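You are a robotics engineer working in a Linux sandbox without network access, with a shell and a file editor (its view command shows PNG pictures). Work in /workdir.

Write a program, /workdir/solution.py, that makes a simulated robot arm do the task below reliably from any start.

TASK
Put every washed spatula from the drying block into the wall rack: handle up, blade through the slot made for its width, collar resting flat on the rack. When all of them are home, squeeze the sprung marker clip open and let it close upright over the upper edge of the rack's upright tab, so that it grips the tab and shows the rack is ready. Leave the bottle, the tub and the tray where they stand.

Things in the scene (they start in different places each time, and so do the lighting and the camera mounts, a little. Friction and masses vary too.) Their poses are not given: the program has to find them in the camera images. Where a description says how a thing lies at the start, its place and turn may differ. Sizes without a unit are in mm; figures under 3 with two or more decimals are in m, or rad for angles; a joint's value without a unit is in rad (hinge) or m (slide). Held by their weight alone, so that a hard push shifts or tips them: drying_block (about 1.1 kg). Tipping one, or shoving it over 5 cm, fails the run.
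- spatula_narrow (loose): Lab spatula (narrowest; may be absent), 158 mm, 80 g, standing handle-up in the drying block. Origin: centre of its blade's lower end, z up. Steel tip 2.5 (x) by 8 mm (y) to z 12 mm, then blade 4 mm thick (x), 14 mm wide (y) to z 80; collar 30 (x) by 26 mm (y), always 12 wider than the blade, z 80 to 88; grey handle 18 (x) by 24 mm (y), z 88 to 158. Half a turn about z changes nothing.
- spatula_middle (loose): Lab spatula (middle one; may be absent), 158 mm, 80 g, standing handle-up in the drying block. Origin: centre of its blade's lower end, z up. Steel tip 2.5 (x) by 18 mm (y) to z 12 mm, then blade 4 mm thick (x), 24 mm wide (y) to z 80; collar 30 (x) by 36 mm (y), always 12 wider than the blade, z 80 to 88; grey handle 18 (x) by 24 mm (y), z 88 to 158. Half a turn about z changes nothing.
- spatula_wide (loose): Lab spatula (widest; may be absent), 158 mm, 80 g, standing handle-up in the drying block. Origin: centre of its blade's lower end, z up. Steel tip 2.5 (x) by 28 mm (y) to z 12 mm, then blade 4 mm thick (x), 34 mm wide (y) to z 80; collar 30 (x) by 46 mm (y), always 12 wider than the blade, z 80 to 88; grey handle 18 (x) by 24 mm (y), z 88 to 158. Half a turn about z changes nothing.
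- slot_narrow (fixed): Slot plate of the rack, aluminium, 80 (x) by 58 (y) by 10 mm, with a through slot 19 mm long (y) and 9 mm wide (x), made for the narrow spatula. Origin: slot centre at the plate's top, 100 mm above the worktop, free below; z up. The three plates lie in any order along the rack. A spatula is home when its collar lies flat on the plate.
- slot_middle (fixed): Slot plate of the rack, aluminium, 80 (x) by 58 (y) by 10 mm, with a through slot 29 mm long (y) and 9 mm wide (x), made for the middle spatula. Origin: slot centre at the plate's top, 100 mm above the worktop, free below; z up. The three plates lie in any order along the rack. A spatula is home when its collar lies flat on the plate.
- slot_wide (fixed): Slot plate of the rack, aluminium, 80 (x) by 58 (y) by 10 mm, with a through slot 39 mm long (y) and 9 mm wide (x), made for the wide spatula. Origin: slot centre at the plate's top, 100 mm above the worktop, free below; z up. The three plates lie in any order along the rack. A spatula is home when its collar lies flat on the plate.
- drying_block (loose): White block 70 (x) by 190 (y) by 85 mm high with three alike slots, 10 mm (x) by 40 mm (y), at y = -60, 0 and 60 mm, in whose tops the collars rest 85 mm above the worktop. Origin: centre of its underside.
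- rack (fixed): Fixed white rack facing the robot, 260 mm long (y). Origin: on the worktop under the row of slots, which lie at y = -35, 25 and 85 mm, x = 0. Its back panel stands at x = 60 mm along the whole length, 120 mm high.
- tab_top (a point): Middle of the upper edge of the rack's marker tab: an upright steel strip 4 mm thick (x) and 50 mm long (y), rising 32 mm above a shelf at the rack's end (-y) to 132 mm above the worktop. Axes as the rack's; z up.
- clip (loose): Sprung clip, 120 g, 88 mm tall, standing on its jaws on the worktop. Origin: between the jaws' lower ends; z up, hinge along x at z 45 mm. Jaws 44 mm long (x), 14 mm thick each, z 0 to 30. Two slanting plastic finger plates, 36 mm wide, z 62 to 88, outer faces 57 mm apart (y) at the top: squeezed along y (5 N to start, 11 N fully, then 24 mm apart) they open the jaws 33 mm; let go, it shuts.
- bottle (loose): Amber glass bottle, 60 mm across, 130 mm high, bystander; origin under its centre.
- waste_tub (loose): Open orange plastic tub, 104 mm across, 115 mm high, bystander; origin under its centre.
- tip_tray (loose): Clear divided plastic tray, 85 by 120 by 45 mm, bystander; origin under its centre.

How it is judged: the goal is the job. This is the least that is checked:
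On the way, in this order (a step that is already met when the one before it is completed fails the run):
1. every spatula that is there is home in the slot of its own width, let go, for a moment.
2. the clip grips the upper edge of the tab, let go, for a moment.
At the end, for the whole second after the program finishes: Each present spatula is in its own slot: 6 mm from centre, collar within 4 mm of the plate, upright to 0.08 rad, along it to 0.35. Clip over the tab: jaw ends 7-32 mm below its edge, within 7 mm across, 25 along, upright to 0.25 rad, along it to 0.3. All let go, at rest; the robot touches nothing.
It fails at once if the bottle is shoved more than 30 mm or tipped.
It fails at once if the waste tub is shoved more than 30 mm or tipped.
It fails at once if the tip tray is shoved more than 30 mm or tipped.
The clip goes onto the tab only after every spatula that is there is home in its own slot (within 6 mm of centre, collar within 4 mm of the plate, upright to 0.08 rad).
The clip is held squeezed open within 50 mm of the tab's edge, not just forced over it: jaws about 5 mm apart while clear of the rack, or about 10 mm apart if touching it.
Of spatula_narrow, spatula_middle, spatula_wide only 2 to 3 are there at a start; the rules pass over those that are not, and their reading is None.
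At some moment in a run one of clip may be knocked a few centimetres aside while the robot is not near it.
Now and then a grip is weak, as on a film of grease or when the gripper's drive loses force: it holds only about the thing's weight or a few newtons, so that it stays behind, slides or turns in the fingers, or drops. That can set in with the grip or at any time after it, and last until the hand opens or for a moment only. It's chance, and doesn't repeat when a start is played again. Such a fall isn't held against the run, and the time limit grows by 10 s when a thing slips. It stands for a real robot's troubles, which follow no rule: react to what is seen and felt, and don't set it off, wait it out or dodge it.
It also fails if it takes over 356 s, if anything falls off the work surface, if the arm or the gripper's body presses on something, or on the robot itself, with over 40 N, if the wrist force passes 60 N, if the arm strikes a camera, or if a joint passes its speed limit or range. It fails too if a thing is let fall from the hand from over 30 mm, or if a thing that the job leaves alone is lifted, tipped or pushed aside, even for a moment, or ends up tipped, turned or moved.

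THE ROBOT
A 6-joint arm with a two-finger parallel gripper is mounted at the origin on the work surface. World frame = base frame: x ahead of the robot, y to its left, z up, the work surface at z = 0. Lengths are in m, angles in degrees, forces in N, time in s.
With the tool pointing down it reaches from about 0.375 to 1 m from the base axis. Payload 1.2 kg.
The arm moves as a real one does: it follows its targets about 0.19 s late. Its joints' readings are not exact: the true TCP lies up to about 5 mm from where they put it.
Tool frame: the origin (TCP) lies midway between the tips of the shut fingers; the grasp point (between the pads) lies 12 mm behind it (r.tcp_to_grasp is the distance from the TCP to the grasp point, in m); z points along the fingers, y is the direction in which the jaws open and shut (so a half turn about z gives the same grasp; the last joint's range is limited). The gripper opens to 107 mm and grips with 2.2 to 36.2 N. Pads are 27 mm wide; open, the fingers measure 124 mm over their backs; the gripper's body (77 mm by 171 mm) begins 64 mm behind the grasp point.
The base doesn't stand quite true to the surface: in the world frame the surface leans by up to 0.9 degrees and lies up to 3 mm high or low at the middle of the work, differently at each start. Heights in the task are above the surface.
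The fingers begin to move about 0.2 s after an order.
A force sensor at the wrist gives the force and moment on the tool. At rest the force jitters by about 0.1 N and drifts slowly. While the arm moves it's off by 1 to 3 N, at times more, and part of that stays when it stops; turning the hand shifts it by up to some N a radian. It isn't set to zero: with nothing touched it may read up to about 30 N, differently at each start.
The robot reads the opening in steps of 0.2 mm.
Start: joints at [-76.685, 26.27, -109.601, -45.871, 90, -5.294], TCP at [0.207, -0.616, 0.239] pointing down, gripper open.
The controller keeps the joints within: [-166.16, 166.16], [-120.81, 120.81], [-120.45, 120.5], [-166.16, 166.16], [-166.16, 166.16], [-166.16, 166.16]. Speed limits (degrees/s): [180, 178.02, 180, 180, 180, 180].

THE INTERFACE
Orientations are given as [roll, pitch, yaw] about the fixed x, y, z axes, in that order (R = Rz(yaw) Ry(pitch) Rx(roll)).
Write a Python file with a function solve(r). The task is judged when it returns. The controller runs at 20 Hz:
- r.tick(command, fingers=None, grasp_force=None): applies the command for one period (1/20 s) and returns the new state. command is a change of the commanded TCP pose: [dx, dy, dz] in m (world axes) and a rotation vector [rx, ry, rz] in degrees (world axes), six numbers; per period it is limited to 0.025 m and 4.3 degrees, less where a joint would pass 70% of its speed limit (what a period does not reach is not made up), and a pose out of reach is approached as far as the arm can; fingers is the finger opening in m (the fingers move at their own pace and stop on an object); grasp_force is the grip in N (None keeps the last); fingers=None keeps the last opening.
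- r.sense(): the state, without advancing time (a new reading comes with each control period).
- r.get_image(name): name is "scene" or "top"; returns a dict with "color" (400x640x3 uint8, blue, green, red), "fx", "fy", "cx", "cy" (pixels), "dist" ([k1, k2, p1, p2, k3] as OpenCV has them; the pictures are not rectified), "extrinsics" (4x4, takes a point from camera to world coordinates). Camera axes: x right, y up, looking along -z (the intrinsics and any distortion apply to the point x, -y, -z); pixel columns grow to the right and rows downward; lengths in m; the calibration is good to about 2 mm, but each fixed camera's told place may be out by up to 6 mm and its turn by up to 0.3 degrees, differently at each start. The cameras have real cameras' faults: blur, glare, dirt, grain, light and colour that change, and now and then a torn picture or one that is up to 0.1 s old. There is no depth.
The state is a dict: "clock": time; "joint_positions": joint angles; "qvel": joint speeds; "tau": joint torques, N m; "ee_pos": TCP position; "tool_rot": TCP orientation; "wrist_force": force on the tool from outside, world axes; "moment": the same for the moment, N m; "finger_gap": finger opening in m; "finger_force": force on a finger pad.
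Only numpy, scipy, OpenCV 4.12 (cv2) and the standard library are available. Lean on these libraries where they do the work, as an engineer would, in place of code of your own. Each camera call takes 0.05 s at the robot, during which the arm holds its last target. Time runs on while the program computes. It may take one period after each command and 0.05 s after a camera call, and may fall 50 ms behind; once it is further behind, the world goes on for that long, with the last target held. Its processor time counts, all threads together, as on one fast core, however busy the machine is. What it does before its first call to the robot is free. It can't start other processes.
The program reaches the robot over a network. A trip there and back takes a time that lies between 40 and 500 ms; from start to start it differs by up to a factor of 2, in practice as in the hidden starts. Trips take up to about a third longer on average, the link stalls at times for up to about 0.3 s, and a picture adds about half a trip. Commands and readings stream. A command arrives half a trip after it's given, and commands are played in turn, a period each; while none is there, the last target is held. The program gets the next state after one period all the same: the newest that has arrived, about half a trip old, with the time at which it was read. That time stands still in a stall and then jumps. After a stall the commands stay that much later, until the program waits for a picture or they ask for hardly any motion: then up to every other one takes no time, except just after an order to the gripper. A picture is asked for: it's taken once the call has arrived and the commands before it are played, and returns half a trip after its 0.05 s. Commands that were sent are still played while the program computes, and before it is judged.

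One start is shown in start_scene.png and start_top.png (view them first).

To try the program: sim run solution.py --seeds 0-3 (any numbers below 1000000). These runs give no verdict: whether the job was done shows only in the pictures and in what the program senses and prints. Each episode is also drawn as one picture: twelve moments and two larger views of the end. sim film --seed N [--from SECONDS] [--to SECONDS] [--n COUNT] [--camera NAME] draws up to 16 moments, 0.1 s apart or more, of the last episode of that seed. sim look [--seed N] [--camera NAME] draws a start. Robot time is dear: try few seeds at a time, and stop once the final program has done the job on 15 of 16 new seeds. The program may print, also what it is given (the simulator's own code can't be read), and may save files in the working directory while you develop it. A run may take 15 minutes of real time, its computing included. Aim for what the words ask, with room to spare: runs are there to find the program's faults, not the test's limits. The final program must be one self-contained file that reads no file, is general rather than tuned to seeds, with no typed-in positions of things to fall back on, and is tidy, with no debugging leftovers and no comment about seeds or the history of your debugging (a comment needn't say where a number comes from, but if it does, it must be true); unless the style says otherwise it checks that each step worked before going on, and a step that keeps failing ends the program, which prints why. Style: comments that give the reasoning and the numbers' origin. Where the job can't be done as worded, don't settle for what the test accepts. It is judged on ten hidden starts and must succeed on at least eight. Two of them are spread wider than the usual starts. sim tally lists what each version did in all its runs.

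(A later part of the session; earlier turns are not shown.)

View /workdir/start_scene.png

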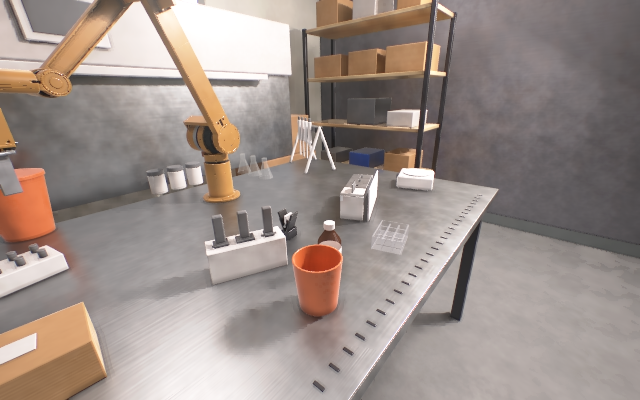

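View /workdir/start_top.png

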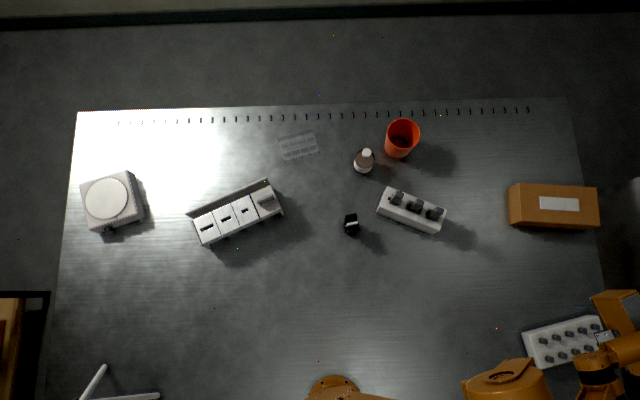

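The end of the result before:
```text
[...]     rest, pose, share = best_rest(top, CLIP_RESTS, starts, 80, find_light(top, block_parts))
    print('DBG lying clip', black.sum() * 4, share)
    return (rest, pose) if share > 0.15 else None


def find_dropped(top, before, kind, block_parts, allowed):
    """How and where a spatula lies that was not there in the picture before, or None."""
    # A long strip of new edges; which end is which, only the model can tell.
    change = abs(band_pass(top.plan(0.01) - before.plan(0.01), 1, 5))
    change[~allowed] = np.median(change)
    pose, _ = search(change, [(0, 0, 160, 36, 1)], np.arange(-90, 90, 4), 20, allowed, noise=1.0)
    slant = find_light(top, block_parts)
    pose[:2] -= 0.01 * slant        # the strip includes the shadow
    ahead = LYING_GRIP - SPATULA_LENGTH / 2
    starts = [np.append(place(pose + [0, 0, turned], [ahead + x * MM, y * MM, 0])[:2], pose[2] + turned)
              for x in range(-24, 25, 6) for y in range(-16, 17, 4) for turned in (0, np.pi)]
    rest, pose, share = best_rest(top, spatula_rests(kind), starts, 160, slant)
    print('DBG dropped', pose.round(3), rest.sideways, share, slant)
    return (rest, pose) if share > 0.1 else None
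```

```bash
cd /workdir && cat out.txt | cut -c1-220; sim film --seed 21 --from 108 --to 150 --n 12 --camera scene
```

```text
seed 19: ran (94.95 s, 4.5 s of it while the program computed)
  peaks (forces smoothed over 0.04 s; joint_speed as a share of its limit): {'wrist_N': 20.1, 'joint_speed': 0.46}
  printed:
    DBG rack share 0.68
    DBG clip [ 0.5   -0.128 -0.867] 32.482468 0.78529001421107
     15.3 s  the block holds (None, 'wide', 'middle'), the plates are ('narrow', 'wide', 'middle')
    DBG 0.27 [0.42  0.319 0.365] [ 0.601 -0.193 -0.24 ] 20.0 [54.22822531]
    DBG pinch 4 [-8.1  0. ]
    DBG pinch 4 [ 0.1 -0. ]
    DBG pinch 50 [ 0.  -2.9]
     46.3 s  the rack is [-6.5 -5.6  0.7] mm from where it was seen
    DBG pinch 18 [-0. -0.]
    DBG pinch 24 [0.  0.3]
     72.6 s  the grip is weak; gripping anew
    DBG pinch 24 [0.  0.1]
    STAGED DROP 82.775
     83.8 s  it has slipped out of the fingers; looking again
    DBG stock [False, False, False] [False, True, False]
    DBG clip [ 0.5   -0.128 -0.867] 32.488644 0.7848417635239711
    DBG dropped [0.382 0.076 2.937] False 0.3197978716862444 [ 0.25 -0.1 ]
    DBG rooms [-inf -inf -inf -inf -inf]
    Stopped: the middle spatula lies where the hand cannot get at it
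    LOG data/r1799231000930.pkl
seed 20: ran (272.33 s, 4.92 s of it while the program computed)
  peaks (forces smoothed over 0.04 s; joint_speed as a share of its limit): {'wrist_N': 33.16, 'joint_speed': 0.43}
  printed:
    DBG rack share 0.64
    DBG clip [ 0.597  0.007 -0.158] 29.746807 0.7677468331989523
     16.2 s  the block holds ('wide', None, 'middle'), the plates are ('middle', 'narrow', 'wide')
    DBG 0.27 [0.416 0.262 0.493] [ 0.444 -0.298 -0.194] 20.0 [42.73788211]
    DBG pinch 4 [-1.4 -0. ]
    DBG pinch 50 [-0.   4.6]
     45.2 s  the rack is [-3.5  3.4 -3. ] mm from where it was seen
    DBG pinch 18 [-0.4  0. ]
    DBG pinch 24 [0. 7.]
    STAGED DROP 74.8
     76.0 s  it has slipped out of the fingers; looking again
    DBG stock [False, False, False] [False, False, True]
    DBG clip [ 0.597  0.007 -0.157] 30.026596 0.762676103104393
    DBG dropped [ 0.256 -0.395  4.297] False 0.21072238858224202 [ 0.1  -0.15]
    DBG rooms [0.02 0.02 0.02 0.02 -inf]
     83.1 s  picking up the wide spatula
    DBG pinch 24 [0.  6.6]
    DBG lying gap 0.023958999999999998
    DBG push 1 [-45.  20.] [ 1.2  0.7 -0.1] [0. 0. 0.]
    DBG push -1 [ 0. 20.] [-0.5 -0.2 -0.1] [0. 0. 0.]
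    DBG stop (0, 0) -77.1 False 0.0 [-0.3 -0.2  0.5]
    DBG walls [ 1.  -4.3]
    145.2 s  the wide spatula is home
    DBG pinch 18 [-0.2 -0. ]
    DBG pinch 24 [-0.  -6.4]
    DBG stop (0, 0) -77.7 False 0.0 [ 0.  -0.   0.5]
    DBG walls [ 2.  -3.3]
    191.1 s  the middle spatula is home
    DBG stock [True, False, True] [False, False, False]
    DBG clip [ 0.597  0.007 -0.158] 29.77573 0.7626369158816537
    DBG pinch 56 [-0.  0.]
    DBG clip gap 0.023711999999999997 24.980389773845673
    STAGED DROP 216.4
    218.0 s  it has slipped out of the fingers; looking again
    DBG stock [True, False, True] [False, False, False]
    DBG clip on -4.0 -1.0 0.013 1.17
    DBG clip [ 0.552  0.134 -0.826] 28.065052 0.5326985471627506
    DBG pinch 56 [-0.  -0.5]
    DBG clip gap 0.023711999999999997 24.977440237998962
    DBG clip met 0.8423244583473655 0.0
    DBG walls [ 5.1 -6.9]
    DBG stock [True, False, True] [False, False, False]
    DBG clip on 1.3 0.9 0.007 0.52
    270.7 s  done: the spatulas are home and the clip is on the tab
    LOG data/r1799231087476.pkl
seed 21: ran (302.02 s, 4.82 s of it while the program computed)
  peaks (forces smoothed over 0.04 s; joint_speed as a share of its limit): {'wrist_N': 28.65, 'joint_speed': 0.43}
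  printed:
    DBG rack share 0.59
    DBG clip [ 0.591  0.033 -1.066] 32.954475 0.7295080568178733
     13.3 s  the block holds ('wide', 'middle', None), the plates are ('wide', 'middle', 'narrow')
    DBG 0.16 [0.567 0.272 0.479] [ 0.483 -0.151 -0.426] 20.0 [54.5341003]
    DBG pinch 4 [-10.9   0. ]
    DBG pinch 4 [-0.1  0. ]
    DBG pinch 50 [-0.  -2.1]
     42.8 s  the rack is [-8.8 -6.9 -0.1] mm from where it was seen
    DBG pinch 18 [ 1.3 -0. ]
    DBG pinch 24 [-0.   3.6]
     66.9 s  the grip is weak; gripping anew
    DBG pinch 24 [-0.  0.]
     71.4 s  the grip is weak; gripping anew
    DBG pinch 24 [ 0.  -0.1]
    STAGED DROP 80.5833
     81.5 s  it has slipped out of the fingers; looking again
    DBG stock [False, False, False] [True, False, False]
    DBG clip [ 0.591  0.032 -1.077] 33.265724 0.6967357674500847
    DBG dropped [0.417 0.257 2.931] True 0.23602748290419406 [-0.05 -1.1 ]
    DBG rooms [ 0.003 -0.023 -0.018  0.02    -inf]
     87.8 s  picking up the middle spatula
    DBG pinch 24 [  0.  -13.6]
    DBG lying gap 0.024453
    DBG push -1 [50.  0.] [-1.2 -0.5 -0.5] [0. 0. 0.]
    DBG push 1 [ 0. 20.] [1.3 1.  0.8] [0. 0. 0.]
    DBG stop (0, 0) 6.1 False 0.0 [-0.  -0.   0.5]
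    DBG stop (-4, 0) 6.9 False 0.0 [-0.1 -0.1  0.5]
    DBG stop (4, 0) 6.6 False 0.0 [-0.  -0.   0.5]
    142.5 s  the blade misses the slot; setting it straight
    DBG push -1 [ 0. 20.] [-1.  -0.1 -0.2] [0. 0. 0.]
    DBG push 1 [ 0. 20.] [1.3 1.  0.2] [0. 0. 0.]
    DBG stop (0, 0) -0.9 False 0.0 [ 0.  -0.   0.5]
    DBG stop (-4, 0) 0.1 False 0.0 [ 0.1 -0.   0.5]
    DBG stop (4, 0) -0.4 False 0.0 [ 0.  -0.   0.5]
    DBG stop (-8, 0) 0.2 False 0.0 [-0.1 -0.1  0.5]
    DBG stop (8, 0) -0.1 False 0.0 [ 0.  -0.   0.5]
    DBG stop (0, 3) -0.4 False 0.0 [-0.1 -0.   0.5]
    DBG stop (0, -3) -0.9 False 0.0 [ 0.  -0.   0.5]
    185.6 s  it does not go into this slot
    DBG stop (0, 0) -0.5 False 0.0 [-0.1 -0.1  0.5]
    DBG stop (-4, 0) -0.1 False 0.0 [-0.2 -0.1  0.5]
    DBG stop (4, 0) -0.5 False 0.0 [-0.1 -0.1  0.5]
    200.1 s  the blade misses the slot; setting it straight
    DBG push -1 [ 0. 20.] [-0.9 -0.4 -0.1] [0. 0. 0.]
    DBG push 1 [ 0. 20.] [1.4 1.  0.8] [0. 0. 0.]
    DBG stop (0, 0) -0.3 False 0.0 [-0.1 -0.1  0.5]
    DBG stop (-4, 0) 0.1 False 0.0 [-0.1 -0.1  0.5]
    DBG stop (4, 0) -0.3 False 0.0 [ 0.  -0.1  0.5]
    DBG stop (-8, 0) 0.2 False 0.0 [ 0.1 -0.   0.5]
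    DBG stop (8, 0) -0.1 False 0.0 [-0.1 -0.1  0.5]
    DBG stop (0, 3) -0.2 False 0.0 [-0.1  0.   0.5]
    DBG stop (0, -3) -0.1 False 0.0 [-0.  -0.1  0.5]
    243.6 s  it does not go into this slot
    DBG stop (0, 0) -1.2 False 0.0 [-0.  -0.1  0.5]
    DBG stop (-4, 0) -0.1 False 0.0 [-0.  -0.1  0.5]
    DBG stop (4, 0) -0.7 False 0.0 [ 0.  -0.   0.5]
    258.0 s  the blade misses the slot; setting it straight
    DBG push -1 [ 0. 20.] [-1.3 -0.6 -0. ] [0. 0. 0.]
    DBG push 1 [ 0. 20.] [1.3 0.9 0.9] [0. 0. 0.]
    DBG stop (0, 0) -1.1 False 0.0 [-0.1 -0.1  0.5]
    DBG stop (-4, 0) -0.1 False 0.0 [-0.2 -0.2  0.5]
    DBG stop (4, 0) -0.7 False 0.0 [-0.1 -0.1  0.5]
    DBG stop (-8, 0) 0.0 False 0.0 [-0.1 -0.1  0.5]
    DBG stop (8, 0) -0.3 False 0.0 [-0.1 -0.   0.5]
    DBG stop (0, 3) -1.1 False 0.0 [-0.1 -0.   0.5]
    DBG stop (0, -3) -0.6 False 0.0 [-0.1 -0.1  0.5]
    300.5 s  it does not go into this slot
    Stopped: the spatula in the hand fits no slot
    LOG data/r1799231132524.pkl
seed 19 drawn, picture: /workdir/pics/film_46_19.png
seed 20 drawn, picture: /workdir/pics/film_46_20.png
seed 21 drawn, picture: /workdir/pics/film_46_21.png
3 run
picture: /workdir/pics/part_2_21.png
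```

View /workdir/pics/part_2_21.png

View /workdir/pics/film_46_21.png

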